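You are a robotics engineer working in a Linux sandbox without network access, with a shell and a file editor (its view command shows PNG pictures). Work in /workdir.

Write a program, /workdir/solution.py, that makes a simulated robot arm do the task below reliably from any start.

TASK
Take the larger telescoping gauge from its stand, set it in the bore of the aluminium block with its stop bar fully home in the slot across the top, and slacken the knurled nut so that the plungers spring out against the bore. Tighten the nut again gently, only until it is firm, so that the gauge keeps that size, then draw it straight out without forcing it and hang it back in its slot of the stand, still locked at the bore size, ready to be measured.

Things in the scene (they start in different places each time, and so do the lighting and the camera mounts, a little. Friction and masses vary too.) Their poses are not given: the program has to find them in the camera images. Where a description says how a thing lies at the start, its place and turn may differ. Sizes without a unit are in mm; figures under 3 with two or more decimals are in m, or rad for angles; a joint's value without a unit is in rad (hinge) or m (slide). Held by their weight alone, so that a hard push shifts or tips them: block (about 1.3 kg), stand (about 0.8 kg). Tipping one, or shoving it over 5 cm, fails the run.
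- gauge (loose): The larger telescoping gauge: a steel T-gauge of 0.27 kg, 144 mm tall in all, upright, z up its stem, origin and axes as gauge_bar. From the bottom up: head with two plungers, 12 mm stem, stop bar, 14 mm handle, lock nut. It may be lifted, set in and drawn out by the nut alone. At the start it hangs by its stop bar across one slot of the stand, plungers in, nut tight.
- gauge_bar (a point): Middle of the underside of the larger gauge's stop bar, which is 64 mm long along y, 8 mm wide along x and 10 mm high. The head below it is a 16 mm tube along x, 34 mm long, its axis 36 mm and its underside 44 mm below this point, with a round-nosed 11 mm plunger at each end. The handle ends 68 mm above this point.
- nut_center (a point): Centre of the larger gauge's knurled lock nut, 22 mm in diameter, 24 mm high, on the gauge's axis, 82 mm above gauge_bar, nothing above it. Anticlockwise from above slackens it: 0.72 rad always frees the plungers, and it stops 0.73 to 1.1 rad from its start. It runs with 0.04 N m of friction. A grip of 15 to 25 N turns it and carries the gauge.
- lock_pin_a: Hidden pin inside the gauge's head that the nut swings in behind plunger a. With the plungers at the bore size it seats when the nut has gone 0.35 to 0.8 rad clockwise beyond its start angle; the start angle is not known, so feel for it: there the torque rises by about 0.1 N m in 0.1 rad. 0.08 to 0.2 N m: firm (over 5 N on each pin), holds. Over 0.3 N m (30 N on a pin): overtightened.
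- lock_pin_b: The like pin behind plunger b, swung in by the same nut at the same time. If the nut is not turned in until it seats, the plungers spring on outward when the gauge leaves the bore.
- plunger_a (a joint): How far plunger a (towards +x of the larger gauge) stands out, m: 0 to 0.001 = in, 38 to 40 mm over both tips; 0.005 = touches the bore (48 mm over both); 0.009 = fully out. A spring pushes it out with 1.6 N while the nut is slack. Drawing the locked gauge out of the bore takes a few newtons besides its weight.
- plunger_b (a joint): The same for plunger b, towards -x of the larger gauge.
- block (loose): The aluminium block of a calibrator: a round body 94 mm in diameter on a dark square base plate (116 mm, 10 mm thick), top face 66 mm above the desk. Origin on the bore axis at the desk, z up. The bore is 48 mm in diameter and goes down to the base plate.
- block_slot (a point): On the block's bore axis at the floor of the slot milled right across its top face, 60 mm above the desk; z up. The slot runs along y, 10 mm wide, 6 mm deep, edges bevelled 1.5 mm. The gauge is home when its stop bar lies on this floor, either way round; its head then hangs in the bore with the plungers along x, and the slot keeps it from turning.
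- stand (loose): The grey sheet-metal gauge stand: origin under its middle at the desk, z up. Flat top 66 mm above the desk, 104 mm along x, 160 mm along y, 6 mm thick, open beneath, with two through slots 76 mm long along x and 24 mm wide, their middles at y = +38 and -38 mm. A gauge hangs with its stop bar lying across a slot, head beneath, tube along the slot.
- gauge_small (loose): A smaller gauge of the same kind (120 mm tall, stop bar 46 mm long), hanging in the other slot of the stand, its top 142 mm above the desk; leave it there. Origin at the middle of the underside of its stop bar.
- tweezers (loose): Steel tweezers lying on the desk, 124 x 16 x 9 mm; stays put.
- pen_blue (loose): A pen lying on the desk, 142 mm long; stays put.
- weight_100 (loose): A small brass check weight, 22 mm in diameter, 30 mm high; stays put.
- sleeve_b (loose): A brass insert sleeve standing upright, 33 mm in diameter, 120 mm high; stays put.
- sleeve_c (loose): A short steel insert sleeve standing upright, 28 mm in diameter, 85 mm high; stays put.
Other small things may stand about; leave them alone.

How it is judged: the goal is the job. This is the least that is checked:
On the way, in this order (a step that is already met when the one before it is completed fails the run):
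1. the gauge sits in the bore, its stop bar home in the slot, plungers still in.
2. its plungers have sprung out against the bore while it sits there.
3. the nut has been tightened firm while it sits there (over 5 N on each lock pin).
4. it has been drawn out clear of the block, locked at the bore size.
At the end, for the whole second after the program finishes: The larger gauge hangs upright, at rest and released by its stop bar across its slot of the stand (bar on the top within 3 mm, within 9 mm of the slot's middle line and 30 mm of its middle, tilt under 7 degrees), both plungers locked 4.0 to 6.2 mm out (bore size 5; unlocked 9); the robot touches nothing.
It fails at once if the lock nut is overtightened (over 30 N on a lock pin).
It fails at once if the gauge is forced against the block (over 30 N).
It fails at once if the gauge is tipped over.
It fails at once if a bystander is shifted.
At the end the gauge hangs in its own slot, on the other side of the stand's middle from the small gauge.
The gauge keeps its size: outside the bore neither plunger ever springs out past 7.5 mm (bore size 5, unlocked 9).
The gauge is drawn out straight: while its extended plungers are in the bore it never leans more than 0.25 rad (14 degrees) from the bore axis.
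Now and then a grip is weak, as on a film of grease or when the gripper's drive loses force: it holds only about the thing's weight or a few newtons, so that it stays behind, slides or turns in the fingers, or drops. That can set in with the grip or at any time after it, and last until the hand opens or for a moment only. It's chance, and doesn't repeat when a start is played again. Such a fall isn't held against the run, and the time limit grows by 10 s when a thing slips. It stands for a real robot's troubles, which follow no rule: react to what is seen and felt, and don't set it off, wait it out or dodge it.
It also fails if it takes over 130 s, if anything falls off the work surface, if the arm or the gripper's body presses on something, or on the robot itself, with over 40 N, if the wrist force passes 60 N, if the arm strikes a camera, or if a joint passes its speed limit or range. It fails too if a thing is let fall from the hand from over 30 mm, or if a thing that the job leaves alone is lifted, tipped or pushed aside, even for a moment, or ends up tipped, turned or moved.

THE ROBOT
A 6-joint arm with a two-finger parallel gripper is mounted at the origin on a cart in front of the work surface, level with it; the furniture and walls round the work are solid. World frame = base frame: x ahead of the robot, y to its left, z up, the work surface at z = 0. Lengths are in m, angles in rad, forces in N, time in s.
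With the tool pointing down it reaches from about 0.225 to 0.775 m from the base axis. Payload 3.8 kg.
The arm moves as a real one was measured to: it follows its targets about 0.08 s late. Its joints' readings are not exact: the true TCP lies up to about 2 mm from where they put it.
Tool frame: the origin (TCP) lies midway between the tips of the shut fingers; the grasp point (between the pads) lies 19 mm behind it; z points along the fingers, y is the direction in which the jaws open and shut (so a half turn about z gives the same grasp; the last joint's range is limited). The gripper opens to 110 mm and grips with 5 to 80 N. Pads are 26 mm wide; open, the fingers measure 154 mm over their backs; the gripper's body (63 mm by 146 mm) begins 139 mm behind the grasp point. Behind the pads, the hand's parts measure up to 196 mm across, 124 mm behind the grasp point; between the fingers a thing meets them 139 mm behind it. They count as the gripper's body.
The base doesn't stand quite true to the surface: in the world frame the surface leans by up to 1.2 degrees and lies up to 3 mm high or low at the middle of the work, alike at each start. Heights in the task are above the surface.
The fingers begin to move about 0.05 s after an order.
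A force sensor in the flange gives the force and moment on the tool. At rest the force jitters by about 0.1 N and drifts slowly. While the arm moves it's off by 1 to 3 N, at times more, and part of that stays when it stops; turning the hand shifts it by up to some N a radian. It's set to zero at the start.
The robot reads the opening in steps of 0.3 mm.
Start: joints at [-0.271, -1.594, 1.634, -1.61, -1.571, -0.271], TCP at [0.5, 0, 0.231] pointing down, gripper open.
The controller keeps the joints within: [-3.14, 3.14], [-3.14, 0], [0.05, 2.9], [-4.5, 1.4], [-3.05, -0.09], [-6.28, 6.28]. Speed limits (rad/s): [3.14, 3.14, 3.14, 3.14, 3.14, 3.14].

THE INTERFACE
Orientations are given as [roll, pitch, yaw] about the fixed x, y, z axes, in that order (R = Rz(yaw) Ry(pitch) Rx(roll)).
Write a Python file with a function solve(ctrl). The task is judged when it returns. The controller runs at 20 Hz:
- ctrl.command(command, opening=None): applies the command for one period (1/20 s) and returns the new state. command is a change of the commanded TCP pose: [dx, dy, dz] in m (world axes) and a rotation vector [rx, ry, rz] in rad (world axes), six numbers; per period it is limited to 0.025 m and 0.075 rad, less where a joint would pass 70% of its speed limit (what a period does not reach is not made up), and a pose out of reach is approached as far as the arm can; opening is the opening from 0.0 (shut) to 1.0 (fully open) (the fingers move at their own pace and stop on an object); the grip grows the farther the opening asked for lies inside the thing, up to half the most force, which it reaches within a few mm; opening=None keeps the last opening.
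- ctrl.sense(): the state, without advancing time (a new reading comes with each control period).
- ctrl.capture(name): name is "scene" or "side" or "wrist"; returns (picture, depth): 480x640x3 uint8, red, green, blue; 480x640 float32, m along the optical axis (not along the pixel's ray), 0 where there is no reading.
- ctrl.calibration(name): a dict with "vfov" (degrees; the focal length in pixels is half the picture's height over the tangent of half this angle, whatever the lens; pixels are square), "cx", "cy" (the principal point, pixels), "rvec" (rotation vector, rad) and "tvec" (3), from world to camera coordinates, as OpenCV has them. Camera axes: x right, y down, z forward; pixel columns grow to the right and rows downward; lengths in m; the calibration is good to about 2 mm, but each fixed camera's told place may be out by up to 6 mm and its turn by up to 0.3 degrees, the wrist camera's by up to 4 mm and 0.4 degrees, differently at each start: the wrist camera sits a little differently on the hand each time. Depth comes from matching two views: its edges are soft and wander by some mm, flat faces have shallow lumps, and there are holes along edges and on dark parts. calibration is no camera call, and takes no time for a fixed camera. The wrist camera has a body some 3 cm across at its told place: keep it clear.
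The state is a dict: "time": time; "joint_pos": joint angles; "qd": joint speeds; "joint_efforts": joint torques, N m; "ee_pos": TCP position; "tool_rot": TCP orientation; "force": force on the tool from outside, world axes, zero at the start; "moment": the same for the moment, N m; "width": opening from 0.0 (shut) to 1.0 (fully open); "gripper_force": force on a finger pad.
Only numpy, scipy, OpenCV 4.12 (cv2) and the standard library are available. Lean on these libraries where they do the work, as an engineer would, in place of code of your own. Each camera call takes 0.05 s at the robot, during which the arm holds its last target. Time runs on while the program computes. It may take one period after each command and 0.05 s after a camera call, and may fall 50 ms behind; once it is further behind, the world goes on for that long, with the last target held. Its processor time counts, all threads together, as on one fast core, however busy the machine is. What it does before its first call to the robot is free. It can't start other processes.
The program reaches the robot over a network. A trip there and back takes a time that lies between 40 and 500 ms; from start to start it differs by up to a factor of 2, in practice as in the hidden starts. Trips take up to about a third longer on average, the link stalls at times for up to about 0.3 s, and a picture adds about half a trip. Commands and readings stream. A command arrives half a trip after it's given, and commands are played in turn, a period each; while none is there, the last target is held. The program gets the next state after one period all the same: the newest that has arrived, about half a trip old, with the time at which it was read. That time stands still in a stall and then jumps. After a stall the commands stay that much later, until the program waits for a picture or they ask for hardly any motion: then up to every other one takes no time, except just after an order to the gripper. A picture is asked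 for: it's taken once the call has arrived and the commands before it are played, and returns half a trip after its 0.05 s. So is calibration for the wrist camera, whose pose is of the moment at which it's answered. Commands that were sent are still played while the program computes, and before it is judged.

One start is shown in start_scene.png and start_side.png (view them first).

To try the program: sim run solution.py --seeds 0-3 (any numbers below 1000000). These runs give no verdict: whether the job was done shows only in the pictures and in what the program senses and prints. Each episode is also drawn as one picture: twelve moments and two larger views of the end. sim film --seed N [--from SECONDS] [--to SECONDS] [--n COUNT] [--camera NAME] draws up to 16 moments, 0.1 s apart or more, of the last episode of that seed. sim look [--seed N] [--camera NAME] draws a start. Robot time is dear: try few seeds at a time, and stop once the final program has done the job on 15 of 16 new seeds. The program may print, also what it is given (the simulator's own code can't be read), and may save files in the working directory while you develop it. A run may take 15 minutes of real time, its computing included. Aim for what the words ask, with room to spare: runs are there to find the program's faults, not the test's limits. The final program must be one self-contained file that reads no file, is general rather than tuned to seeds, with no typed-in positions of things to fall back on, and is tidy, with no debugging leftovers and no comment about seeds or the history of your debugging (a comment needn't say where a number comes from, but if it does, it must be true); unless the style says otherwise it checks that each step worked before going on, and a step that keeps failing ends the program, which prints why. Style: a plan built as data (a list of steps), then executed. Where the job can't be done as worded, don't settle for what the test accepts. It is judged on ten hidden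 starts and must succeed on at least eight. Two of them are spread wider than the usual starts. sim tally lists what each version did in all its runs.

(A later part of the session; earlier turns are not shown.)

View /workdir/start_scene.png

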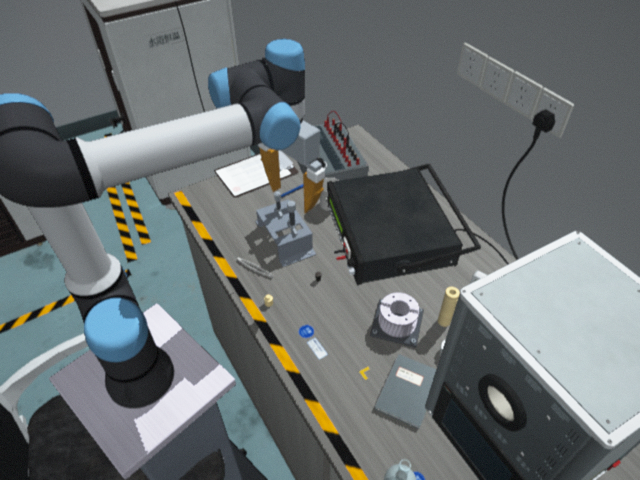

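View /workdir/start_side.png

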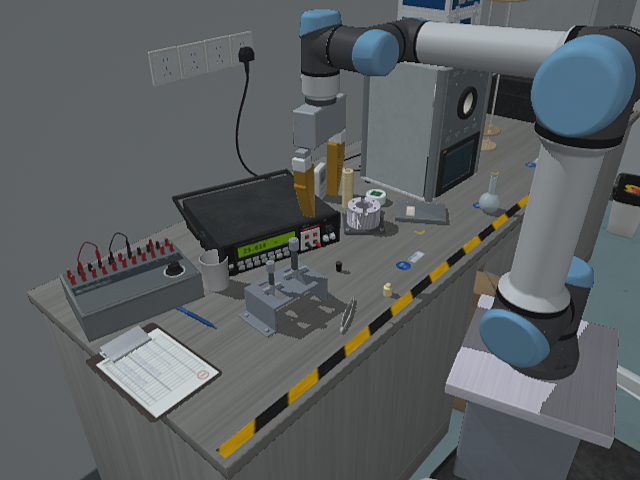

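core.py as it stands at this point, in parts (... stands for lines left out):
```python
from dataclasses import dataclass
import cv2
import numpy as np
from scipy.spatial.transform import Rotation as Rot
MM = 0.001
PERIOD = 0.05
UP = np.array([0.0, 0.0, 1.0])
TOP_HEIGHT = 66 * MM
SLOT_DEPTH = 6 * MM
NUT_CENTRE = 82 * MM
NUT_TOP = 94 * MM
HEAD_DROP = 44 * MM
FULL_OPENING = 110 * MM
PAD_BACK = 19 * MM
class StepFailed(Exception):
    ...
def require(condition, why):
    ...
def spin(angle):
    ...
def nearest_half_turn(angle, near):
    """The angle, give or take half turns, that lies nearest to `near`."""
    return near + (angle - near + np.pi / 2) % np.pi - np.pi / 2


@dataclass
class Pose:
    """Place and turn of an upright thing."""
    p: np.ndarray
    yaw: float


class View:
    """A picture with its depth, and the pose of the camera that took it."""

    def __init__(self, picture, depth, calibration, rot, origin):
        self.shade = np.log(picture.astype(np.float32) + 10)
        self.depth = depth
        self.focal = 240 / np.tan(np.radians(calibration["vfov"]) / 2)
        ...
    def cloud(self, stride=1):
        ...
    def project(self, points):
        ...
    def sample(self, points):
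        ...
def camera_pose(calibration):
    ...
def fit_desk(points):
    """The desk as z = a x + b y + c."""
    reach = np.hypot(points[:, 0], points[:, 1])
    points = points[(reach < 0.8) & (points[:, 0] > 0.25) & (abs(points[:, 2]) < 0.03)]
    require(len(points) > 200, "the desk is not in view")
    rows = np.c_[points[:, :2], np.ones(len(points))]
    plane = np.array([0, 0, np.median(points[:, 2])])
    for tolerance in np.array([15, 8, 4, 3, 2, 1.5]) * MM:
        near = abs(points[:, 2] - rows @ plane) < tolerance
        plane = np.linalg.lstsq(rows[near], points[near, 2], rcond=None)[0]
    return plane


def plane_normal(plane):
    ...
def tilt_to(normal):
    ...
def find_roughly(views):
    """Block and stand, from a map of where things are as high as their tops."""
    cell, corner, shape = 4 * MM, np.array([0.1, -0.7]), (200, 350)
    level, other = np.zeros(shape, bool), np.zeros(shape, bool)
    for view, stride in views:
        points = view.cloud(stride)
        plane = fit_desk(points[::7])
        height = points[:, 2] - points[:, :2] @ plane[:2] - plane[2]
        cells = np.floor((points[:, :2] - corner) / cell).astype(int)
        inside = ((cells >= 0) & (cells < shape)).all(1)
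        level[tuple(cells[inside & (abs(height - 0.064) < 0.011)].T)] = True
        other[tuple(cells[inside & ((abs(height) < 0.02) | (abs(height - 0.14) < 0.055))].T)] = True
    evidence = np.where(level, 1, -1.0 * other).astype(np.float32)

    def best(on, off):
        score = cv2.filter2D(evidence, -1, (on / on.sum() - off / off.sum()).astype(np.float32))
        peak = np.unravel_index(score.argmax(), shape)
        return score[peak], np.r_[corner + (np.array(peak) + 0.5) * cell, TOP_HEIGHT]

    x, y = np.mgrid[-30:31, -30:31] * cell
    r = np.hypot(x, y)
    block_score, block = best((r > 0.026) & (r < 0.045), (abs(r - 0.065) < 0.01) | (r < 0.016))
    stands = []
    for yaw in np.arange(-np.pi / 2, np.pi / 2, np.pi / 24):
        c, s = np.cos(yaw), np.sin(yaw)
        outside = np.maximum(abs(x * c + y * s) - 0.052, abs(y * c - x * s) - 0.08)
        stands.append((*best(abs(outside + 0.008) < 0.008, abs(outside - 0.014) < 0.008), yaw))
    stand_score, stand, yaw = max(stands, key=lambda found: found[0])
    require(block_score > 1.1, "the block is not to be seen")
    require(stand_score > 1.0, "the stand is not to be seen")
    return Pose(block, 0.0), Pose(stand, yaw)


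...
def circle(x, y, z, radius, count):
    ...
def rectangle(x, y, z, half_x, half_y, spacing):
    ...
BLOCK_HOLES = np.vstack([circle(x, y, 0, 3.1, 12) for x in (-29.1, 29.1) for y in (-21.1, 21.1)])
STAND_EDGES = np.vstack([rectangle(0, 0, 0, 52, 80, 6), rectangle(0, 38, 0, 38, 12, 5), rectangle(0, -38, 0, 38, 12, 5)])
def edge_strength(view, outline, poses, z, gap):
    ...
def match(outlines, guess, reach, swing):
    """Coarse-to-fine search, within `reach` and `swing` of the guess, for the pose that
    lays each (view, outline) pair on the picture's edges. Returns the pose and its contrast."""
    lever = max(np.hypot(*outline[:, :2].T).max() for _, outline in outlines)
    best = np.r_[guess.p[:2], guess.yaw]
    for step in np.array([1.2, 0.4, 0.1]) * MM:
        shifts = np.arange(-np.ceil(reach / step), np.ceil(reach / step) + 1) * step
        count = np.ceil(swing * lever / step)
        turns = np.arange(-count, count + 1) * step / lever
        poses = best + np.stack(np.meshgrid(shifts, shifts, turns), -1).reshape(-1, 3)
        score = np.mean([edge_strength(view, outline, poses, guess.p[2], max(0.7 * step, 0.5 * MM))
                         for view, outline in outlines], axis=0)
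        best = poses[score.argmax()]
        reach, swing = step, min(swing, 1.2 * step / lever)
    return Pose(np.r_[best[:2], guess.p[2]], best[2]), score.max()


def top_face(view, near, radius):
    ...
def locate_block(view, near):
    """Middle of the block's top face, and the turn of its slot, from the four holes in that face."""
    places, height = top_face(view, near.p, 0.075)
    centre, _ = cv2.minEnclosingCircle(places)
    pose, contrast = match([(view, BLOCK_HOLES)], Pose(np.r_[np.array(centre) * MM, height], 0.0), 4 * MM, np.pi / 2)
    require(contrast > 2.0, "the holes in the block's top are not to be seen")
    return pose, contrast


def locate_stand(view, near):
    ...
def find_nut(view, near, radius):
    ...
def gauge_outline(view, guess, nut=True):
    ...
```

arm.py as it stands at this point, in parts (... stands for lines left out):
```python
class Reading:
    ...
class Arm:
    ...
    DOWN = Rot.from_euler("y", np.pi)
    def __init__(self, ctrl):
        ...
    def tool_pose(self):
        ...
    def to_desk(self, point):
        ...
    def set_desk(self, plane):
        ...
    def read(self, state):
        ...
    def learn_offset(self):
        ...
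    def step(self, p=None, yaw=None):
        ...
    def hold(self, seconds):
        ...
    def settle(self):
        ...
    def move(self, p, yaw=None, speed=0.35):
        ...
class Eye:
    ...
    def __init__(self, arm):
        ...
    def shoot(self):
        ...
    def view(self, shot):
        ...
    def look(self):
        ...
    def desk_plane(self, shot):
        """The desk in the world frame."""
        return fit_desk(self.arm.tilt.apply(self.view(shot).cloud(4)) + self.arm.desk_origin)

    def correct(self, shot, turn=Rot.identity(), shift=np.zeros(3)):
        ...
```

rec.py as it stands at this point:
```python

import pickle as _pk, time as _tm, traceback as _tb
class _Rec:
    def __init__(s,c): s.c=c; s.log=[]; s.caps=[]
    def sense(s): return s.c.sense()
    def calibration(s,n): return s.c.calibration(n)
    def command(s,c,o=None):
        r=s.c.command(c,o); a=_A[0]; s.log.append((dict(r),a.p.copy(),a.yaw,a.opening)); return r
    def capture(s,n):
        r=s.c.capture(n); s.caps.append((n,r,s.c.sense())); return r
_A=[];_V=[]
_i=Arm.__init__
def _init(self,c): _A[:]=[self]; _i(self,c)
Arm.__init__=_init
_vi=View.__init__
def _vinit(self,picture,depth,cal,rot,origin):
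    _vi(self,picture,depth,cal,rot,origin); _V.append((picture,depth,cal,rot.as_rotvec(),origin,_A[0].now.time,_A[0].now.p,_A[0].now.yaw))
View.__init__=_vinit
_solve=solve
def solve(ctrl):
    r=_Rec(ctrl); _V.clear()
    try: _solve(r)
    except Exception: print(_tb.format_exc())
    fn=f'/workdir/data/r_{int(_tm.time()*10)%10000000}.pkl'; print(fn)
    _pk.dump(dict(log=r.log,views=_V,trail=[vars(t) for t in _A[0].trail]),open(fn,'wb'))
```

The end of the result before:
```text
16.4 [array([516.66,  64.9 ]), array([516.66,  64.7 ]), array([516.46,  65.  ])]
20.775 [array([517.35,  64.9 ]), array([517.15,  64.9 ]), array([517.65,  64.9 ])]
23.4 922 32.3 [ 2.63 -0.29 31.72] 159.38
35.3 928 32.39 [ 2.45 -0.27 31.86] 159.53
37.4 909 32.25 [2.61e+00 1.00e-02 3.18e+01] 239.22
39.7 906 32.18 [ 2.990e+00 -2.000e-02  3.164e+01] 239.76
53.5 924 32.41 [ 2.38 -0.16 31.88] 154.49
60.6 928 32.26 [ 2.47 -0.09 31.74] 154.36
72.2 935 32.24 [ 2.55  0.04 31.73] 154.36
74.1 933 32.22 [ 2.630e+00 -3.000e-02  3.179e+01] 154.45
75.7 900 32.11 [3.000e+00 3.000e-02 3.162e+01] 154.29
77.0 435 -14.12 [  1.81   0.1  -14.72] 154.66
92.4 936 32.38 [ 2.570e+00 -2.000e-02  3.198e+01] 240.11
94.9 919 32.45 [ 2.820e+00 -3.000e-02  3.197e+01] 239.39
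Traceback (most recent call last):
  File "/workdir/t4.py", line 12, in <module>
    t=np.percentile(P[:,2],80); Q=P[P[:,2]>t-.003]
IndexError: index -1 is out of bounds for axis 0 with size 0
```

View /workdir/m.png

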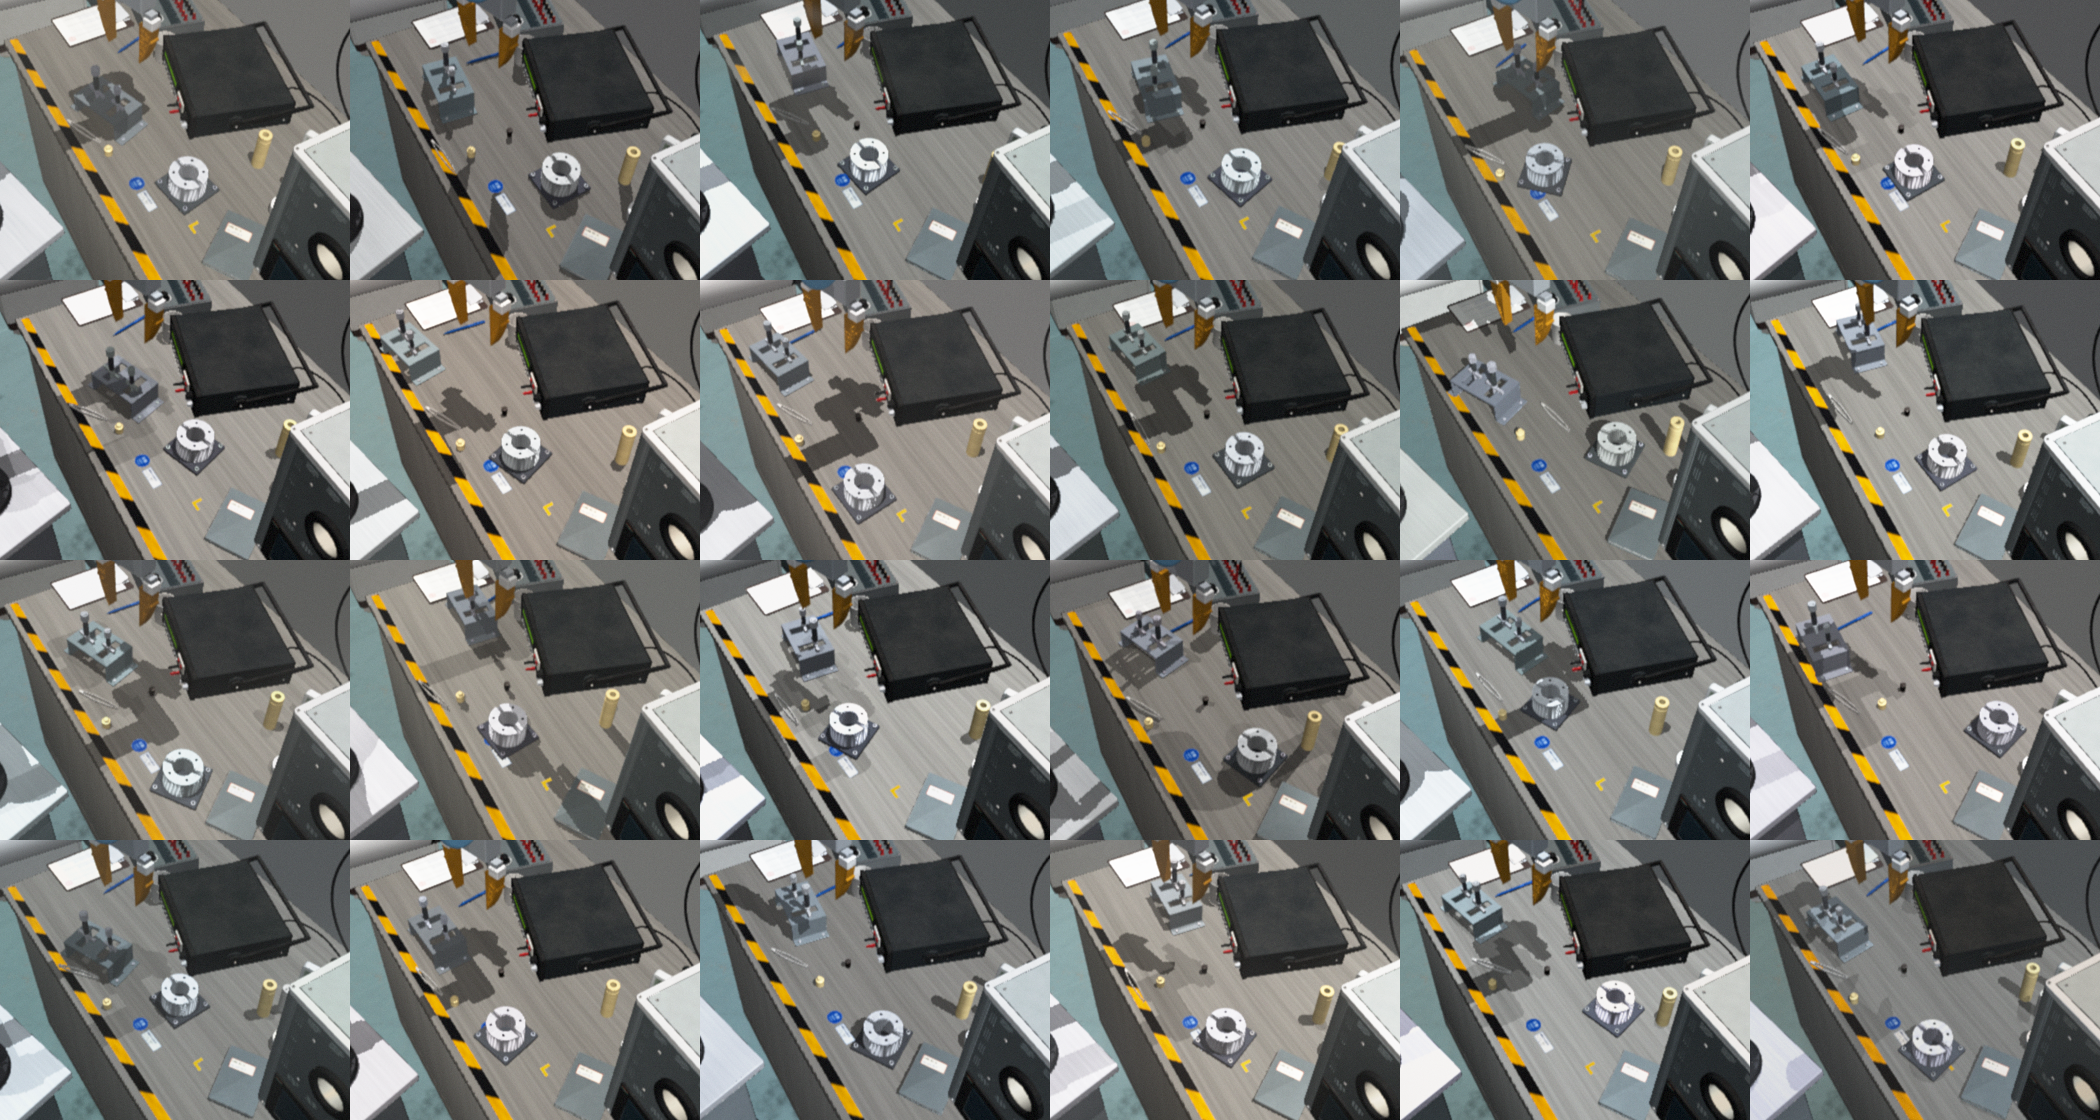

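```bash
cd /workdir; cat > solution.py <<'E'
"""Sets the larger telescoping gauge to the block's bore and hangs it back in its stand.

The job is the list PLAN at the end of this file. Each step checks its own result and
raises StepFailed if that is wrong; the step's recovery is then run and it is tried again.
Places are in the desk's frame (z = height above the desk), in metres.
"""
from dataclasses import dataclass
from typing import Callable

import cv2
import numpy as np
from scipy.spatial.transform import Rotation as Rot

MM = 0.001
PERIOD = 0.05
UP = np.array([0.0, 0.0, 1.0])

# The things. A gauge's place is the middle of the underside of its stop bar.
TOP_HEIGHT = 66 * MM        # of block and stand alike
SLOT_DEPTH = 6 * MM
STAND_SLOT_Y = 38 * MM
NUT_TOP = 94.7 * MM         # above the bar, as the depth picture shows it
SMALL_NUT_TOP = 76 * MM

# The hand.
FULL_OPENING = 110 * MM
SURVEY_OPENING = 76 * MM
LOOSE_OPENING = 40 * MM
GRIP_OPENING = 18.7 * MM    # about 22 N on the nut
GRIP_HEIGHT = 62 * MM       # fingertips above the bar
HOVER_HEIGHT = 110 * MM     # fingertips above the bar, clear of the nut
CARRY_HEIGHT = 215 * MM     # of the bar, so that the head clears the small gauge
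ARM_STIFFNESS = 18 / MM     # N/m, pushing down

# Forces in N, twists in N m.
BUMP_FORCE = 16
PRESS_FORCE = 6             # keeps the bar home and the block from turning with the nut
STOP_TWIST = 0.08
FIRM_TWIST = 0.14
FIRM_RANGE = (0.10, 0.20)
SEAT_STIFFNESS = 1.1        # N m/rad


class StepFailed(Exception):
    pass


def require(condition, why):
    if not condition:
        raise StepFailed(why)


def spin(angle):
    return Rot.from_rotvec(angle * UP)


def nearest_half_turn(angle, near):
    """The angle, give or take half turns, that lies nearest to `near`."""
    return near + (angle - near + np.pi / 2) % np.pi - np.pi / 2


@dataclass
class Pose:
    """Place and turn of an upright thing."""
    p: np.ndarray
    yaw: float

    def local(self, points):
        return spin(-self.yaw).apply(points - self.p)

    def raised(self, height):
        return Pose(self.p + height * UP, self.yaw)


def mean_pose(a, b):
    return Pose((a.p + b.p) / 2, (a.yaw + nearest_half_turn(b.yaw, a.yaw)) / 2)


# ---------------------------------------------------------------- seeing

class View:
    """A picture with its depth, and the pose of the camera that took it."""

    def __init__(self, picture, depth, calibration, rot, origin):
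        self.picture, self.depth = picture, depth
        self.shade = np.log(picture.astype(np.float32) + 10)
        self.focal = 240 / np.tan(np.radians(calibration["vfov"]) / 2)
        self.centre = np.array([calibration["cx"], calibration["cy"]])
        self.rot, self.origin = rot, origin

    def cloud(self, stride=1):
        rows, cols = np.array(np.nonzero(self.depth[::stride, ::stride])) * stride
        rays = np.c_[(np.c_[cols, rows] - self.centre) / self.focal, np.ones(len(rows))]
        return self.rot.apply(rays * self.depth[rows, cols, None]) + self.origin

    def project(self, points):
        """Pixels and depths of a two-dimensional array of points."""
        q = (points - self.origin) @ self.rot.as_matrix()
        return (q[..., :2] / q[..., 2:] * self.focal + self.centre).astype(np.float32), q[..., 2]

    def sample(self, points):
        pixels, _ = self.project(points)
        return cv2.remap(self.shade, pixels, None, cv2.INTER_CUBIC, borderMode=cv2.BORDER_REPLICATE)

    def hides(self, points):
        """Whether something stands well in front of each point."""
        pixels, depths = self.project(points[None])
        seen = cv2.remap(self.depth, pixels, None, cv2.INTER_NEAREST)
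        return ((seen > 0) & (seen < depths - 20 * MM))[0]


def camera_pose(calibration):
    rot = Rot.from_rotvec(calibration["rvec"]).inv()
    return rot, -rot.apply(calibration["tvec"])


def fit_desk(points):
    """The desk as z = a x + b y + c."""
    reach = np.hypot(points[:, 0], points[:, 1])
    points = points[(reach < 0.8) & (points[:, 0] > 0.25) & (abs(points[:, 2]) < 0.03)]
    require(len(points) > 200, "the desk is not in view")
    rows = np.c_[points[:, :2], np.ones(len(points))]
    plane = np.array([0, 0, np.median(points[:, 2])])
    for tolerance in np.array([15, 8, 4, 3, 2, 1.5]) * MM:
        near = abs(points[:, 2] - rows @ plane) < tolerance
        plane = np.linalg.lstsq(rows[near], points[near, 2], rcond=None)[0]
    return plane


def plane_tilt(plane):
    return Rot.align_vectors([[-plane[0], -plane[1], 1]], [UP])[0]


def find_roughly(clouds):
    """Block and stand, from a map of where things are as high as their tops."""
    cell, corner, shape = 4 * MM, np.array([0.1, -0.7]), (200, 350)
    level, other = np.zeros(shape, bool), np.zeros(shape, bool)
    for points in clouds:
        plane = fit_desk(points[::7])
        height = points[:, 2] - points[:, :2] @ plane[:2] - plane[2]
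        cells = np.floor((points[:, :2] - corner) / cell).astype(int)
        inside = ((cells >= 0) & (cells < shape)).all(1)
        level[tuple(cells[inside & (abs(height - 0.064) < 0.011)].T)] = True
        other[tuple(cells[inside & ((abs(height) < 0.02) | (abs(height - 0.14) < 0.055))].T)] = True
    evidence = np.where(level, 1, -1.0 * other).astype(np.float32)

    def best(on, off):
        score = cv2.filter2D(evidence, -1, (on / on.sum() - off / off.sum()).astype(np.float32))
        peak = np.unravel_index(score.argmax(), shape)
        return score[peak], np.r_[corner + (np.array(peak) + 0.5) * cell, TOP_HEIGHT]

    x, y = np.mgrid[-30:31, -30:31] * cell
    r = np.hypot(x, y)
    block_score, block = best((r > 0.026) & (r < 0.045), (abs(r - 0.065) < 0.01) | (r < 0.016))
    stands = []
    for yaw in np.arange(-np.pi / 2, np.pi / 2, np.pi / 24):
        c, s = np.cos(yaw), np.sin(yaw)
        outside = np.maximum(abs(x * c + y * s) - 0.052, abs(y * c - x * s) - 0.08)
        stands.append((*best(abs(outside + 0.008) < 0.008, abs(outside - 0.014) < 0.008), yaw))
    stand_score, stand, yaw = max(stands, key=lambda found: found[0])
    require(block_score > 1.0, "the block is not to be seen")
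    require(stand_score > 0.9, "the stand is not to be seen")
    return Pose(block, 0.0), Pose(stand, yaw)


def open_side(points, place):
    """The bearing from `place` that leads away from the nearest furniture as high as the wrist camera."""
    beside_the_arm = abs(points[:, 1]) > 0.22
    away = (place - points[beside_the_arm & (abs(points[:, 2] - 0.35) < 0.08)])[:, :2]
    if len(away) == 0:
        return 0.0
    x, y = np.median(away[np.argsort(np.hypot(*away.T))[:300]], axis=0)
    return np.arctan2(y, x)


# An outline is an array of rows: a point on an edge, then the direction across that edge.
# The two makers take millimetres.

def circle(x, y, z, radius, count):
    angles = np.linspace(0, 2 * np.pi, count, endpoint=False)
    across = np.c_[np.cos(angles), np.sin(angles), np.zeros(count)]
    return np.c_[(across * radius + [x, y, z]) * MM, across]


def rectangle(x, y, z, half_x, half_y, spacing):
    along_x, along_y = (np.linspace(1 - half, half - 1, round(2 * half / spacing)) for half in (half_x, half_y))
    rows = [[x + side * half_x, y + t, z, side, 0, 0] for side in (-1, 1) for t in along_y]
    rows += [[x + t, y + side * half_y, z, 0, side, 0] for side in (-1, 1) for t in along_x]
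    return np.array(rows) * [MM, MM, MM, 1, 1, 1]


# The four dark holes in the block's top face, as measured in wrist pictures.
BLOCK_HOLES = np.vstack([circle(x, y, 0, 3.1, 12) for x in (-29.1, 29.1) for y in (-21.1, 21.1)])
STAND_EDGES = np.vstack([rectangle(0, 0, 0, 52, 80, 6)] + [rectangle(0, y, 0, 38, 12, 5) for y in (-38, 38)])
BAR_TOP, BAR_FOOT = rectangle(0, 0, 10, 4, 32, 1.5), rectangle(0, 0, 0, 4, 32, 1.5)
NUT_RIM = circle(0, 0, 92.5, 11, 72)
PLUNGER_NOSE = circle(13.5, 0, -36, 5.5, 48)    # with the plunger in


def contrast(view, outline, poses, z, gap=0.5 * MM):
    """Mean contrast across the outline for each row (x, y, yaw) of `poses`."""
    c, s = np.cos(poses[:, 2:]), np.sin(poses[:, 2:])
    sides = []
    for sign in (-1, 1):
        x, y, h = (outline[:, :3] + sign * gap * outline[:, 3:]).T
        points = np.broadcast_arrays(poses[:, :1] + c * x - s * y, poses[:, 1:2] + s * x + c * y, z + h)
        sides.append(view.sample(np.dstack(points)))
    return np.log1p(np.linalg.norm(sides[0] - sides[1], axis=2) / 0.05).mean(1)


def match(view, outline, guess, reach, swing):
    """Coarse-to-fine search, within `reach` and `swing` of the guess, for the pose that lays
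    the outline on the picture's edges. Returns the pose and its contrast."""
    lever = np.hypot(*outline[:, :2].T).max()
    best = np.r_[guess.p[:2], guess.yaw]
    for step in np.array([1.2, 0.4, 0.1]) * MM:
        shifts, turns = (np.arange(-n, n + 1) * step for n in np.ceil(np.array([reach, swing * lever]) / step))
        poses = best + np.stack(np.meshgrid(shifts, shifts, turns / lever), -1).reshape(-1, 3)
        score = contrast(view, outline, poses, guess.p[2], max(0.7 * step, 0.5 * MM))
        best = poses[score.argmax()]
        reach, swing = step, 1.2 * step / lever
    return Pose(np.r_[best[:2], guess.p[2]], best[2]), score.max()


def top_face(view, near, radius):
    """The level face at about the height of `near` and within `radius` of it:
    the places of its points in mm, and its height."""
    points = view.cloud()
    close = (np.hypot(*(points - near)[:, :2].T) < radius) & (abs(points[:, 2] - near[2]) < 16 * MM)
    require(close.sum() > 800, "there is no top face where one was expected")
    seen = view.depth > 0
    mask = np.zeros(seen.shape, np.uint8)
    mask[seen] = close & (abs(points[:, 2] - np.median(points[close, 2]) + 2 * MM) < 6 * MM)
    mask = cv2.morphologyEx(cv2.medianBlur(mask, 3), cv2.MORPH_OPEN, np.ones((5, 5), np.uint8))
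    _, labels, stats, _ = cv2.connectedComponentsWithStats(mask)
    areas = stats[1:, cv2.CC_STAT_AREA]
    require(areas.max(initial=0) > 800, "there is no top face where one was expected")
    points = points[np.isin(labels[seen], 1 + np.nonzero(areas > 0.3 * areas.max())[0])]
    return (points[:, :2] / MM).astype(np.float32), np.median(points[:, 2])


def locate_block(view, near):
    """Middle of the block's top face and the turn of its slot."""
    places, height = top_face(view, near.p, 0.075)
    centre, _ = cv2.minEnclosingCircle(places)
    guess = Pose(np.r_[np.array(centre) * MM, height], 0.0)
    pose, score = match(view, BLOCK_HOLES, guess, 4.5 * MM, np.pi / 2)
    require(score > 2.2, "the holes in the block's top are not to be seen")
    return pose


def locate_stand(view, near):
    """Middle and turn of the stand's top."""
    places, height = top_face(view, near.p, 0.115)
    centre, sides, degrees = cv2.minAreaRect(places)
    yaw = nearest_half_turn(np.radians(degrees + 90 * (sides[0] > sides[1])), near.yaw)
    pose, score = match(view, STAND_EDGES, Pose(np.r_[np.array(centre) * MM, height], yaw), 6 * MM, 0.08)
    require(score > 0.8, "the stand's edges are not to be seen")
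    return pose


def find_top(view, near, half_sizes):
    """The top of the highest thing in a box round the pose `near`, or None."""
    points = view.cloud()
    points = points[(abs(near.local(points)) < half_sizes).all(1)]
    if len(points) < 120:
        return None
    return np.median(points[points[:, 2] > np.sort(points[:, 2])[-60] - 3.5 * MM], axis=0)


def locate_gauge(view, nut_top, yaw, swing):
    """The upright gauge under `nut_top`, from the edges of its stop bar and nut."""
    guess = Pose(nut_top - NUT_TOP * UP, yaw)
    to_camera = guess.local(view.origin)
    bar = np.vstack([BAR_TOP, BAR_FOOT[BAR_FOOT[:, 3:] @ to_camera > 0.03]])
    outline = np.vstack([bar[abs(bar[:, 1]) > 11 * MM], NUT_RIM[NUT_RIM[:, 3:] @ to_camera < 0.01]])
    outline = outline[~view.hides(guess.p + spin(yaw).apply(outline[:, :3]))]
    require(len(outline) > 40, "the gauge is hidden")
    pose, score = match(view, outline, guess, 3.5 * MM, swing)
    require(score > 0.7, "the gauge's outline is not to be seen")
    return pose


def plunger_reach(view, gauge):
    """How far the plunger on the camera's side stands out."""
    yaw = gauge.yaw + np.pi * (gauge.local(view.origin)[0] < 0)
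    reaches = np.arange(0, 10, 0.1) * MM
    poses = np.c_[gauge.p[:2] + np.outer(reaches, [np.cos(yaw), np.sin(yaw)]), np.full(len(reaches), yaw)]
    return reaches[contrast(view, PLUNGER_NOSE[PLUNGER_NOSE[:, 3] > 0.4], poses, gauge.p[2]).argmax()]


# ---------------------------------------------------------------- the robot

@dataclass
class Reading:
    """What the arm senses, with the force sensor's offset taken out."""
    time: float
    p: np.ndarray
    yaw: float
    force: np.ndarray
    twist: float
    grip: float


class Arm:
    """Moves the hand, upright over the desk. `p` and `yaw` are where it has been told to go;
    at yaw 0 the jaws open along y and the camera is on the +x side."""
    DOWN = Rot.from_euler("y", np.pi)

    def __init__(self, ctrl):
        self.ctrl = ctrl
        self.state = ctrl.sense()
        self.tilt, self.desk_origin = Rot.identity(), np.zeros(3)
        self.sent_p, self.sent_rot = self.tool_pose()
        self.p, self.yaw, self.opening = self.sent_p, 0.0, FULL_OPENING
        self.offset, self.force_limit = np.zeros((3, 4)), np.inf
        self.trail = []
        self.read(self.state)

    def tool_pose(self):
        return np.array(self.state["ee_pos"]), Rot.from_euler("xyz", self.state["tool_rot"])

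    def to_desk(self, point):
        return self.tilt.inv().apply(point - self.desk_origin)

    def set_desk(self, plane):
        self.tilt, self.desk_origin = plane_tilt(plane), plane[2] * UP
        self.p = self.to_desk(self.sent_p)

    def read(self, state):
        self.state = state
        p, rot = self.tool_pose()
        yaw = self.yaw + (spin(-self.yaw) * self.tilt.inv() * rot * self.DOWN.inv()).as_rotvec()[2]
        force, moment = self.tilt.inv().apply([state["force"], state["moment"]])
        load = np.r_[force, moment[2]] - np.array([1, np.sin(yaw), np.cos(yaw)]) @ self.offset
        self.now = Reading(state["time"], self.to_desk(p), yaw, load[:3], load[3], state["gripper_force"])
        if not self.trail or self.now.time > self.trail[-1].time:
            self.trail.append(self.now)

    def recent(self, name, count):
        return np.mean([getattr(reading, name) for reading in self.trail[-count:]], axis=0)

    def learn_offset(self):
        """Fits the sensor's offset, a sinusoid of the hand's yaw, to the empty-handed readings so far."""
        rows = [[1, np.sin(r.yaw), np.cos(r.yaw)] for r in self.trail]
        self.offset = np.linalg.lstsq(rows, [np.r_[r.force, r.twist] for r in self.trail], rcond=None)[0]
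        self.force_limit = BUMP_FORCE
        self.trail = []
        self.read(self.state)

    def step(self, p=None, yaw=None):
        self.p = self.p if p is None else p
        self.yaw = self.yaw if yaw is None else yaw
        p, rot = self.tilt.apply(self.p) + self.desk_origin, self.tilt * spin(self.yaw) * self.DOWN
        change = np.r_[p - self.sent_p, (rot * self.sent_rot.inv()).as_rotvec()]
        self.sent_p, self.sent_rot = p, rot
        self.read(self.ctrl.command(change, self.opening / FULL_OPENING))

    def hold(self, seconds):
        for _ in range(round(seconds / PERIOD)):
            self.step()

    def settle(self):
        """Waits for a reading taken at rest: the wrist calibration comes only once all commands are played."""
        self.hold(0.3)
        self.ctrl.calibration("wrist")
        self.read(self.ctrl.sense())

    def move(self, p, yaw=None, speed=0.4, turn_rate=1.4):
        """A smooth straight move with the given top speeds, broken off if the hand bumps into something."""
        p0, yaw0 = self.p, self.yaw
        shift, turn = p - p0, 0.0 if yaw is None else yaw - yaw0
        distance = np.linalg.norm(shift)
        wrist_travel = abs(turn) + np.hypot(*shift[:2]) / 0.38
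        seconds = max(1.5 * distance / speed, 1.5 * abs(turn) / turn_rate, 1.5 * wrist_travel / 2,
                      np.sqrt(6 * distance / 1.2), PERIOD)
        count = int(np.ceil(seconds / PERIOD))
        limit = max(self.force_limit, np.linalg.norm(self.now.force) + 8)
        for t in np.arange(1, count + 1) / count:
            share = t * t * (3 - 2 * t)
            self.step(p0 + share * shift, yaw0 + share * turn)
            require(np.linalg.norm(self.recent("force", 2)) < limit, "the hand bumped into something")

    def feel_down(self, lowest):
        """Creeps down until something bears the load, or to the height `lowest`. The order never
        runs more than 0.7 mm ahead of the last reading, which caps the force whatever the link's delay."""
        deadline = self.now.time + 15
        while self.recent("force", 2)[2] < 1.5 and self.now.p[2] > lowest and self.now.time < deadline:
            self.step(self.p - UP * np.clip(self.p[2] - self.now.p[2] + 0.7 * MM, 0, 0.15 * MM))


class Eye:
    """The wrist camera and how it sits on the hand. A shot is its pictures with the hand's pose."""

    def __init__(self, arm):
        self.arm = arm
        self.calibration = arm.ctrl.calibration("wrist")
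        rot, origin = camera_pose(self.calibration)
        tool_p, tool_rot = arm.tool_pose()
        self.rot, self.origin = tool_rot.inv() * rot, tool_rot.inv().apply(origin - tool_p)

    def shoot(self):
        self.arm.hold(0.3)
        picture, depth = self.arm.ctrl.capture("wrist")
        self.arm.read(self.arm.ctrl.sense())
        return (picture, depth, *self.arm.tool_pose())

    def view(self, shot):
        picture, depth, tool_p, tool_rot = shot
        return View(picture, depth, self.calibration, self.arm.tilt.inv() * tool_rot * self.rot,
                    self.arm.to_desk(tool_p + tool_rot.apply(self.origin)))

    def look(self):
        return self.view(self.shoot())

    def desk_plane(self, shot):
        """The desk in the world frame."""
        return fit_desk(self.arm.tilt.apply(self.view(shot).cloud(4)) + self.arm.desk_origin)

    def correct(self, shot, turn, shift):
        """Turns and shifts the mount by so much, in world axes, as the hand stood for `shot`."""
        tool_rot = shot[3]
        self.rot = tool_rot.inv() * turn * tool_rot * self.rot
        self.origin = self.origin + tool_rot.inv().apply(shift)


class Job:
    """The robot and all that is known so far."""

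    def __init__(self, ctrl):
        self.ctrl = ctrl
        self.arm = Arm(ctrl)
        self.eye = Eye(self.arm)
        self.block = self.stand = None  # middles of their top faces
        self.open_side = 0.0            # bearing from the block with most room for the camera
        self.in_bore = self.in_stand = None     # where the gauge is to sit, and to hang
        self.rest = None                # where the gauge rests, or is to rest next
        self.held = None                # the gauge's pose in the hand's frame
        self.slid = False               # whether it has moved in the fingers since it was gripped
        self.free_turn = 0.0            # how far the nut surely runs free in the direction it is to go
        self.tightened_by = 0.0         # the hand's clockwise travel since the nut was at its stop


# ---------------------------------------------------------------- steps: finding

def find_things(job):
    clouds = []
    for name in ("scene", "side"):
        calibration = job.ctrl.calibration(name)
        clouds.append(View(*job.ctrl.capture(name), calibration, *camera_pose(calibration)).cloud())
    shot = job.eye.shoot()
    job.block, job.stand = find_roughly(clouds + [job.eye.view(shot).cloud(2)])
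    job.open_side = open_side(np.vstack(clouds), job.block.p)
    job.arm.set_desk(job.eye.desk_plane(shot))


def survey_block(job):
    """Looks from two opposite sides: the mean is free of the camera mount's error, the difference shows it."""
    arm, eye = job.arm, job.eye
    arm.opening = SURVEY_OPENING
    shots = []
    for turn in (-np.pi / 2, np.pi / 2):
        arm.move(job.block.p + 0.125 * UP, job.open_side + turn)
        shots.append(eye.shoot())
    planes = [eye.desk_plane(shot) for shot in shots]
    eye.correct(shots[0], plane_tilt(np.mean(planes, axis=0)) * plane_tilt(planes[0]).inv(), np.zeros(3))
    arm.set_desk(np.mean([eye.desk_plane(shot) for shot in shots], axis=0))
    a, b = (locate_block(eye.view(shot), job.block) for shot in shots)
    require(np.linalg.norm(a.p - b.p) < 20 * MM and abs(nearest_half_turn(a.yaw - b.yaw, 0)) < 0.03,
            "the two views of the block disagree")
    eye.correct(shots[0], Rot.identity(), arm.tilt.apply((b.p - a.p) / 2))
    job.block = mean_pose(a, b)
    job.in_bore = Pose(job.block.p - SLOT_DEPTH * UP, nearest_half_turn(job.block.yaw, job.open_side - 0.15))


def survey_stand(job):
    arm, eye = job.arm, job.eye
    arm.opening = FULL_OPENING
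    grip_yaw = nearest_half_turn(job.stand.yaw, job.in_bore.yaw)
    back = -np.pi if grip_yaw > np.pi / 2 else np.pi
    arm.move(job.stand.p + 0.13 * UP, grip_yaw + back)
    view = eye.look()
    job.stand = stand = locate_stand(view, Pose(job.stand.p, grip_yaw))
    nut = find_top(view, stand.raised(NUT_TOP), np.array([45, 60, 9]) * MM)
    require(nut is not None, "the larger gauge is not in the stand")
    poses = []
    for yaw in (stand.yaw + back, stand.yaw):
        arm.move(nut + (HOVER_HEIGHT - NUT_TOP) * UP, yaw)
        poses.append(locate_gauge(eye.look(), nut, stand.yaw, 0.35))
    a, b = poses
    require(np.linalg.norm(a.p - b.p) < 2.5 * MM and abs(a.yaw - b.yaw) < 0.05, "the two views of the gauge disagree")
    job.rest = mean_pose(a, b)
    side = np.sign(stand.local(nut)[1])
    job.in_stand = Pose(stand.p + spin(stand.yaw).apply([0, side * STAND_SLOT_Y, 0]), stand.yaw)
    job.free_turn = 0.7
    arm.learn_offset()


# ---------------------------------------------------------------- steps: handling

def grip(job):
    arm, gauge = job.arm, job.rest
    arm.opening = LOOSE_OPENING
    arm.move(gauge.p + HOVER_HEIGHT * UP, nearest_half_turn(gauge.yaw, arm.yaw))
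    arm.move(gauge.p + GRIP_HEIGHT * UP, speed=0.08)
    arm.hold(0.15)
    arm.opening = GRIP_OPENING
    arm.hold(0.4)
    arm.settle()
    job.held, job.slid = Pose(-GRIP_HEIGHT * UP, 0.0), False
    require(arm.now.grip > 12, f"the grip on the nut is only {arm.now.grip:.0f} N")


def let_go(job):
    arm = job.arm
    arm.opening = LOOSE_OPENING
    arm.hold(0.5)
    job.held = None
    arm.move(np.r_[arm.p[:2], max(arm.p[2], job.rest.p[2] + HOVER_HEIGHT)], speed=0.12)


def look_at_resting_gauge(job):
    arm = job.arm
    arm.move(job.rest.p + HOVER_HEIGHT * UP, nearest_half_turn(job.rest.yaw, arm.yaw))
    view = job.eye.look()
    nut = find_top(view, job.rest.raised(NUT_TOP), np.array([40, 30, 10]) * MM)
    require(nut is not None, "the gauge does not stand where it should")
    job.rest = locate_gauge(view, nut, arm.yaw, 0.5)
    return view


def regrip(job):
    let_go(job)
    look_at_resting_gauge(job)
    grip(job)


def look_at_held_gauge(job):
    """The gauge's pose, or None if it has left the fingers. Notes any slip."""
    arm = job.arm
    view = job.eye.look()
    hand = Pose(arm.now.p, arm.now.yaw)
    nut = find_top(view, hand.raised(20 * MM), np.array([18, 4, 24]) * MM)
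    if job.held is None or nut is None:
        return None
    gauge = Pose(hand.p + spin(hand.yaw).apply(job.held.p), hand.yaw + job.held.yaw)
    job.slid |= abs(nut[2] - NUT_TOP - gauge.p[2]) > 1.5 * MM
    if job.slid:
        gauge = locate_gauge(view, nut, gauge.yaw, 0.25)
        job.held = Pose(hand.local(gauge.p), gauge.yaw - hand.yaw)
    return Pose(np.r_[gauge.p[:2], nut[2] - NUT_TOP], gauge.yaw)


def bring(job, pose, speed=0.4):
    """Moves the held gauge to the pose."""
    yaw = nearest_half_turn(pose.yaw - job.held.yaw, job.arm.yaw)
    job.arm.move(pose.p - spin(yaw).apply(job.held.p), yaw, speed)


def lower(job, gauge):
    """Lowers the held gauge, just seen at `gauge`, onto its resting place: fast to just
    above the top face that it lies over, then by feel."""
    face = job.block if np.linalg.norm((job.rest.p - job.block.p)[:2]) < 0.04 else job.stand
    bring(job, Pose(np.r_[job.rest.p[:2], gauge.p[2]], job.rest.yaw), speed=0.04)
    bring(job, Pose(np.r_[job.rest.p[:2], min(gauge.p[2], face.p[2] + 1.8 * MM)], job.rest.yaw), speed=0.05)
    job.arm.feel_down(job.rest.p[2] - job.held.p[2] - 2 * MM)


def put_back(job):
    gauge = look_at_held_gauge(job)
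    if gauge is not None and gauge.p[2] > job.rest.p[2] + 1.5 * MM:
        lower(job, gauge)


def lift_out(job):
    """Straight up, with a look on the way to see that the gauge follows."""
    arm = job.arm
    start = arm.p
    arm.move(start + 15 * MM * UP, speed=0.03)
    require(look_at_held_gauge(job) is not None and not job.slid, "the gauge slips in the fingers")
    require(arm.now.grip > 12, "the grip has weakened")
    arm.move(start + 58 * MM * UP, speed=0.06)
    arm.move(np.r_[start[:2], CARRY_HEIGHT - job.held.p[2]])
    require(arm.now.grip > 0.3, "the gauge stayed behind")


def carry(job, goal):
    job.rest = goal
    bring(job, Pose(np.r_[goal.p[:2], CARRY_HEIGHT], goal.yaw))


def carry_to_block(job):
    carry(job, job.in_bore)


def carry_to_stand(job):
    carry(job, job.in_stand)


def set_down(job, goal):
    """Sets the gauge down at `goal`, stopping for a look while it could not have slid far enough to touch."""
    job.rest = goal
    job.arm.move(np.r_[job.arm.p[:2], goal.p[2] + 40 * MM + GRIP_HEIGHT], speed=0.2)
    gauge = look_at_held_gauge(job)
    require(gauge is not None, "the gauge has left the fingers")
    lower(job, gauge)
    gauge = look_at_held_gauge(job)
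    require(gauge is not None, "the gauge has left the fingers")
    gap = gauge.p[2] - goal.p[2]
    job.slid |= gap > 2 * MM
    require(gap <= 2 * MM, f"the stop bar is held up {gap / MM:.1f} mm too high")


def seat_in_bore(job):
    set_down(job, job.in_bore)


def hang_in_stand(job):
    set_down(job, job.in_stand)


def regrip_if_lost(job):
    if job.arm.now.grip < 12 or look_at_held_gauge(job) is None:
        put_back(job)
        regrip(job)


# ---------------------------------------------------------------- steps: the nut

def press_home(job):
    """Centres the gauge in the bore and leans on it lightly."""
    arm = job.arm
    require(not job.slid, "the gauge has slid in the fingers")
    arm.move(np.r_[job.in_bore.p[:2], arm.p[2]], speed=0.01)
    for _ in range(6):
        arm.settle()
        arm.hold(0.1)
        excess = arm.recent("force", 3)[2] - PRESS_FORCE
        if abs(excess) < 2:
            return
        arm.move(arm.p + excess / ARM_STIFFNESS * UP, speed=0.005)
    raise StepFailed("the grip does not hold against a light push")


def require_turning(arm, start, direction):
    """The nut's running friction must be felt once the hand is well under way."""
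    require(arm.now.grip > 12, "the grip has weakened")
    if direction * (arm.recent("yaw", 10) - start) > 0.25:
        require(-direction * arm.recent("twist", 10) > 0.015, "the nut turns in the fingers")


def slacken(job):
    """Turns the nut anticlockwise until its stop is felt, which proves that the plungers are free."""
    arm = job.arm
    start, free, job.free_turn = arm.yaw, job.free_turn, 0.0
    arm.move(arm.p, start + free, turn_rate=0.7)
    while -arm.recent("twist", 2) < STOP_TWIST:
        require_turning(arm, start, 1)
        require(arm.now.yaw - start < 1.25, "the nut's stop is not felt")
        arm.step(yaw=arm.yaw + np.clip(arm.now.yaw + 0.04 - arm.yaw, 0, 0.008))
    arm.settle()
    require(-arm.now.twist > STOP_TWIST - 0.02, "the nut's stop is not felt")
    job.free_turn = 1.0


def tighten(job):
    """Turns the nut clockwise until it is firm. The order never runs so far ahead of the
    readings that the twist could pass the aim, whatever the link's delay."""
    arm = job.arm
    start, free = arm.yaw, job.free_turn
    loose_at, peak = start - free, 0.0
    try:
        arm.move(arm.p, start - free, turn_rate=0.7)
        while True:
            twist, yaw = arm.recent("twist", 4), arm.recent("yaw", 4)
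            peak = max(peak, twist)
            loose_at = yaw if twist < STOP_TWIST else loose_at
            if twist > FIRM_TWIST - 0.01 or loose_at - yaw > 0.13:
                break
            require_turning(arm, start, -1)
            require(peak < FIRM_RANGE[0] or twist > peak - 0.05, "the nut turns in the fingers")
            require(start - yaw < 2.1, "the nut does not seat")
            lead = min(0.08, (FIRM_TWIST - twist) / SEAT_STIFFNESS)
            arm.step(yaw=arm.yaw - np.clip(arm.yaw - yaw + lead, 0, 0.01))
    finally:
        job.tightened_by += start - arm.yaw
        job.free_turn = max(0.0, free - (start - arm.yaw))
    arm.settle()
    arm.hold(0.25)
    twist = arm.recent("twist", 6)
    require(twist > FIRM_RANGE[0], f"the nut is not firm at {twist:.2f} N m")
    require(job.tightened_by > 1.05, "the nut seats too early for the plungers to be out")
    print(f"the nut is firm at {twist:.3f} N m, {job.tightened_by:.2f} rad from its stop")


def ease_off(job):
    """Takes the twist and the push off, within the bar's play in the slot."""
    arm = job.arm
    arm.move(arm.p + PRESS_FORCE / ARM_STIFFNESS * UP, arm.yaw + 0.025, turn_rate=0.1)
    job.held.yaw = job.in_bore.yaw - arm.yaw


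def check_result(job):
    view = look_at_resting_gauge(job)
    x, y, z = job.in_stand.local(job.rest.p)
    require(abs(x) < 15 * MM and abs(y) < 5 * MM and abs(z) < 2.5 * MM, "the gauge does not hang well in its slot")
    other_slot = Pose(2 * job.stand.p - job.in_stand.p, job.stand.yaw)
    small = find_top(view, other_slot.raised(SMALL_NUT_TOP), np.array([35, 18, 8]) * MM)
    print(f"the gauge hangs {x / MM:.1f} mm along and {y / MM:.1f} mm across from its slot's middle;",
          f"the plunger in view stands {plunger_reach(view, job.rest) / MM:.1f} mm out;",
          "the small gauge is", "not to be seen" if small is None else "in its slot")


# ---------------------------------------------------------------- the plan

@dataclass
class Step:
    name: str
    action: Callable
    recovery: tuple = ()    # actions to run before the next try
    tries: int = 4


PLAN = [
    Step("find the block and the stand", find_things),
    Step("survey the block", survey_block, tries=2),
    Step("survey the stand and the gauge", survey_stand, tries=3),
    Step("grip the nut", grip, (let_go, look_at_resting_gauge)),
    Step("lift the gauge out of the stand", lift_out, (put_back, regrip)),
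    Step("carry it to the block", carry_to_block, tries=1),
    Step("seat it in the bore", seat_in_bore, (regrip_if_lost,)),
    Step("press it home", press_home, (regrip,)),
    Step("slacken the nut", slacken, (regrip, press_home)),
    Step("tighten the nut", tighten, (regrip, press_home)),
    Step("ease off", ease_off, tries=1),
    Step("draw the gauge out", lift_out, (put_back, regrip)),
    Step("carry it to the stand", carry_to_stand, tries=1),
    Step("hang it in its slot", hang_in_stand, (regrip_if_lost,)),
    Step("let go", let_go, tries=2),
    Step("check the result", check_result, (grip, hang_in_stand, let_go), tries=2),
]


def solve(ctrl):
    job = Job(ctrl)
    for step in PLAN:
        for attempt in range(step.tries):
            try:
                for action in (step.recovery if attempt else ()) + (step.action,):
                    action(job)
                break
            except StepFailed as failure:
                print(f"{job.arm.now.time:.1f} s, {step.name}: {failure}")
        else:
            print(f"giving up: could not {step.name}")
            return
    print(f"done after {job.arm.now.time:.1f} s")
E
cat >> rec.py <<'E'
_TR=[]
_rd=Arm.read
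def _read(self,s):
    _rd(self,s)
    if not _TR or self.now.time>_TR[-1].time: _TR.append(self.now)
Arm.read=_read
_T=[]
def _wrap(st):
    f=st.action
    def g(job):
        f(job); _T.append(f'{f.__name__}@{job.arm.now.time:.1f}')
        if f.__name__=='survey_stand': print('block',job.in_bore.p.round(4),round(job.in_bore.yaw,2),'open',round(job.open_side,2),'stand',job.stand.p.round(4),round(job.stand.yaw,2),'gauge',(job.stand.local(job.rest.p)*1000).round(1),round(job.rest.yaw-job.stand.yaw,3))
        if f.__name__=='check_result':
            job.arm.move(job.arm.p,job.arm.yaw+(np.pi if job.arm.yaw<1.5 else -np.pi)); v=look_at_resting_gauge(job); print('other plunger',plunger_reach(v,job.rest)*1000); print(*_T); _T.clear()
    st.action=g
for _s in PLAN: _wrap(_s)
E
sed -i 's/for t in _A\[0\].trail/for t in _TR/; s/_V.clear()/_V.clear(); _TR.clear()/' rec.py
cat solution.py rec.py > dev.py; sim run dev.py --seeds 1-4
```

```text
seed 1: ran (69.05 s, 1.59 s of it while the program computed)
  peaks (forces smoothed over 0.04 s; joint_speed as a share of its limit): {'wrist_N': 8.66, 'joint_speed': 0.57}
  printed:
    block [ 0.3929 -0.2655  0.0596] 0.61 open 1.56 stand [0.499  0.0515 0.0652] -0.2 gauge [ 1.7 35.7  0. ] -0.098
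    the nut is firm at 0.142 N m, 1.66 rad from its stop
    the gauge hangs 0.1 mm along and 0.3 mm across from its slot's middle; the plunger in view stands 5.4 mm out; the small gauge is in its slot
    other plunger 4.6000000000000005
    find_things@2.1 survey_block@8.8 survey_stand@17.0 grip@19.4 lift_out@22.8 carry_to_block@24.2 seat_in_bore@32.5 press_home@34.2 slacken@40.7 tighten@49.3 ease_off@49.7 lift_out@53.3 carry_to_stand@54.7 hang_in_stand@60.2 let_go@61.4 check_result@62.9
    done after 67.4 s
    /workdir/data/r_2182241.pkl
seed 2: ran (69.03 s, 1.25 s of it while the program computed)
  peaks (forces smoothed over 0.04 s; joint_speed as a share of its limit): {'wrist_N': 8.99, 'joint_speed': 0.44}
  printed:
    block [ 0.4532 -0.2207  0.0594] -0.16 open 1.41 stand [0.4461 0.2666 0.0646] -0.42 gauge [ -1.1 -37.   -0.3] -0.128
    the nut is firm at 0.143 N m, 1.68 rad from its stop
    the gauge hangs 0.1 mm along and 0.1 mm across from its slot's middle; the plunger in view stands 3.8 mm out; the small gauge is in its slot
    other plunger 4.3
    find_things@2.1 survey_block@8.8 survey_stand@17.5 grip@19.9 lift_out@23.3 carry_to_block@25.1 seat_in_bore@33.8 press_home@34.7 slacken@40.1 tighten@48.8 ease_off@49.2 lift_out@52.7 carry_to_stand@54.4 hang_in_stand@60.2 let_go@61.3 check_result@63.0
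    done after 67.4 s
    /workdir/data/r_2182290.pkl
seed 3: ran (65.95 s, 1.46 s of it while the program computed)
  peaks (forces smoothed over 0.04 s; joint_speed as a share of its limit): {'wrist_N': 8.21, 'joint_speed': 0.49}
  printed:
    block [ 0.4115 -0.2555  0.0598] 0.28 open 1.5 stand [0.5354 0.1981 0.065 ] -0.35 gauge [ -1.4 -37.9   0.3] -0.098
    the nut is firm at 0.134 N m, 1.67 rad from its stop
    the gauge hangs -0.0 mm along and -0.2 mm across from its slot's middle; the plunger in view stands 5.3 mm out; the small gauge is in its slot
    other plunger 5.6000000000000005
    find_things@1.9 survey_block@8.4 survey_stand@16.9 grip@19.2 lift_out@22.5 carry_to_block@24.2 seat_in_bore@31.9 press_home@33.4 slacken@38.4 tighten@46.4 ease_off@46.8 lift_out@50.2 carry_to_stand@51.9 hang_in_stand@57.1 let_go@58.3 check_result@59.9
    done after 64.3 s
    /workdir/data/r_2182206.pkl
seed 4: ran (65.38 s, 1.32 s of it while the program computed)
  peaks (forces smoothed over 0.04 s; joint_speed as a share of its limit): {'wrist_N': 8.22, 'joint_speed': 0.44}
  printed:
    block [ 0.4966 -0.2177  0.0592] -0.17 open 1.37 stand [0.4521 0.1445 0.0646] -0.33 gauge [ 9.9 38.1 -0.4] -0.098
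    the nut is firm at 0.148 N m, 1.66 rad from its stop
    the gauge hangs -0.0 mm along and 0.1 mm across from its slot's middle; the plunger in view stands 3.6 mm out; the small gauge is in its slot
    other plunger 4.2
    find_things@2.0 survey_block@8.5 survey_stand@16.7 grip@18.9 lift_out@22.4 carry_to_block@23.9 seat_in_bore@31.9 press_home@32.8 slacken@36.9 tighten@45.2 ease_off@45.6 lift_out@49.3 carry_to_stand@50.8 hang_in_stand@56.3 let_go@57.6 check_result@59.3
    done after 63.8 s
    /workdir/data/r_2182369.pkl
seed 1 drawn, picture: /workdir/pics/film_13_1.png
seed 2 drawn, picture: /workdir/pics/film_13_2.png
seed 3 drawn, picture: /workdir/pics/film_13_3.png
seed 4 drawn, picture: /workdir/pics/film_13_4.png
4 run
```

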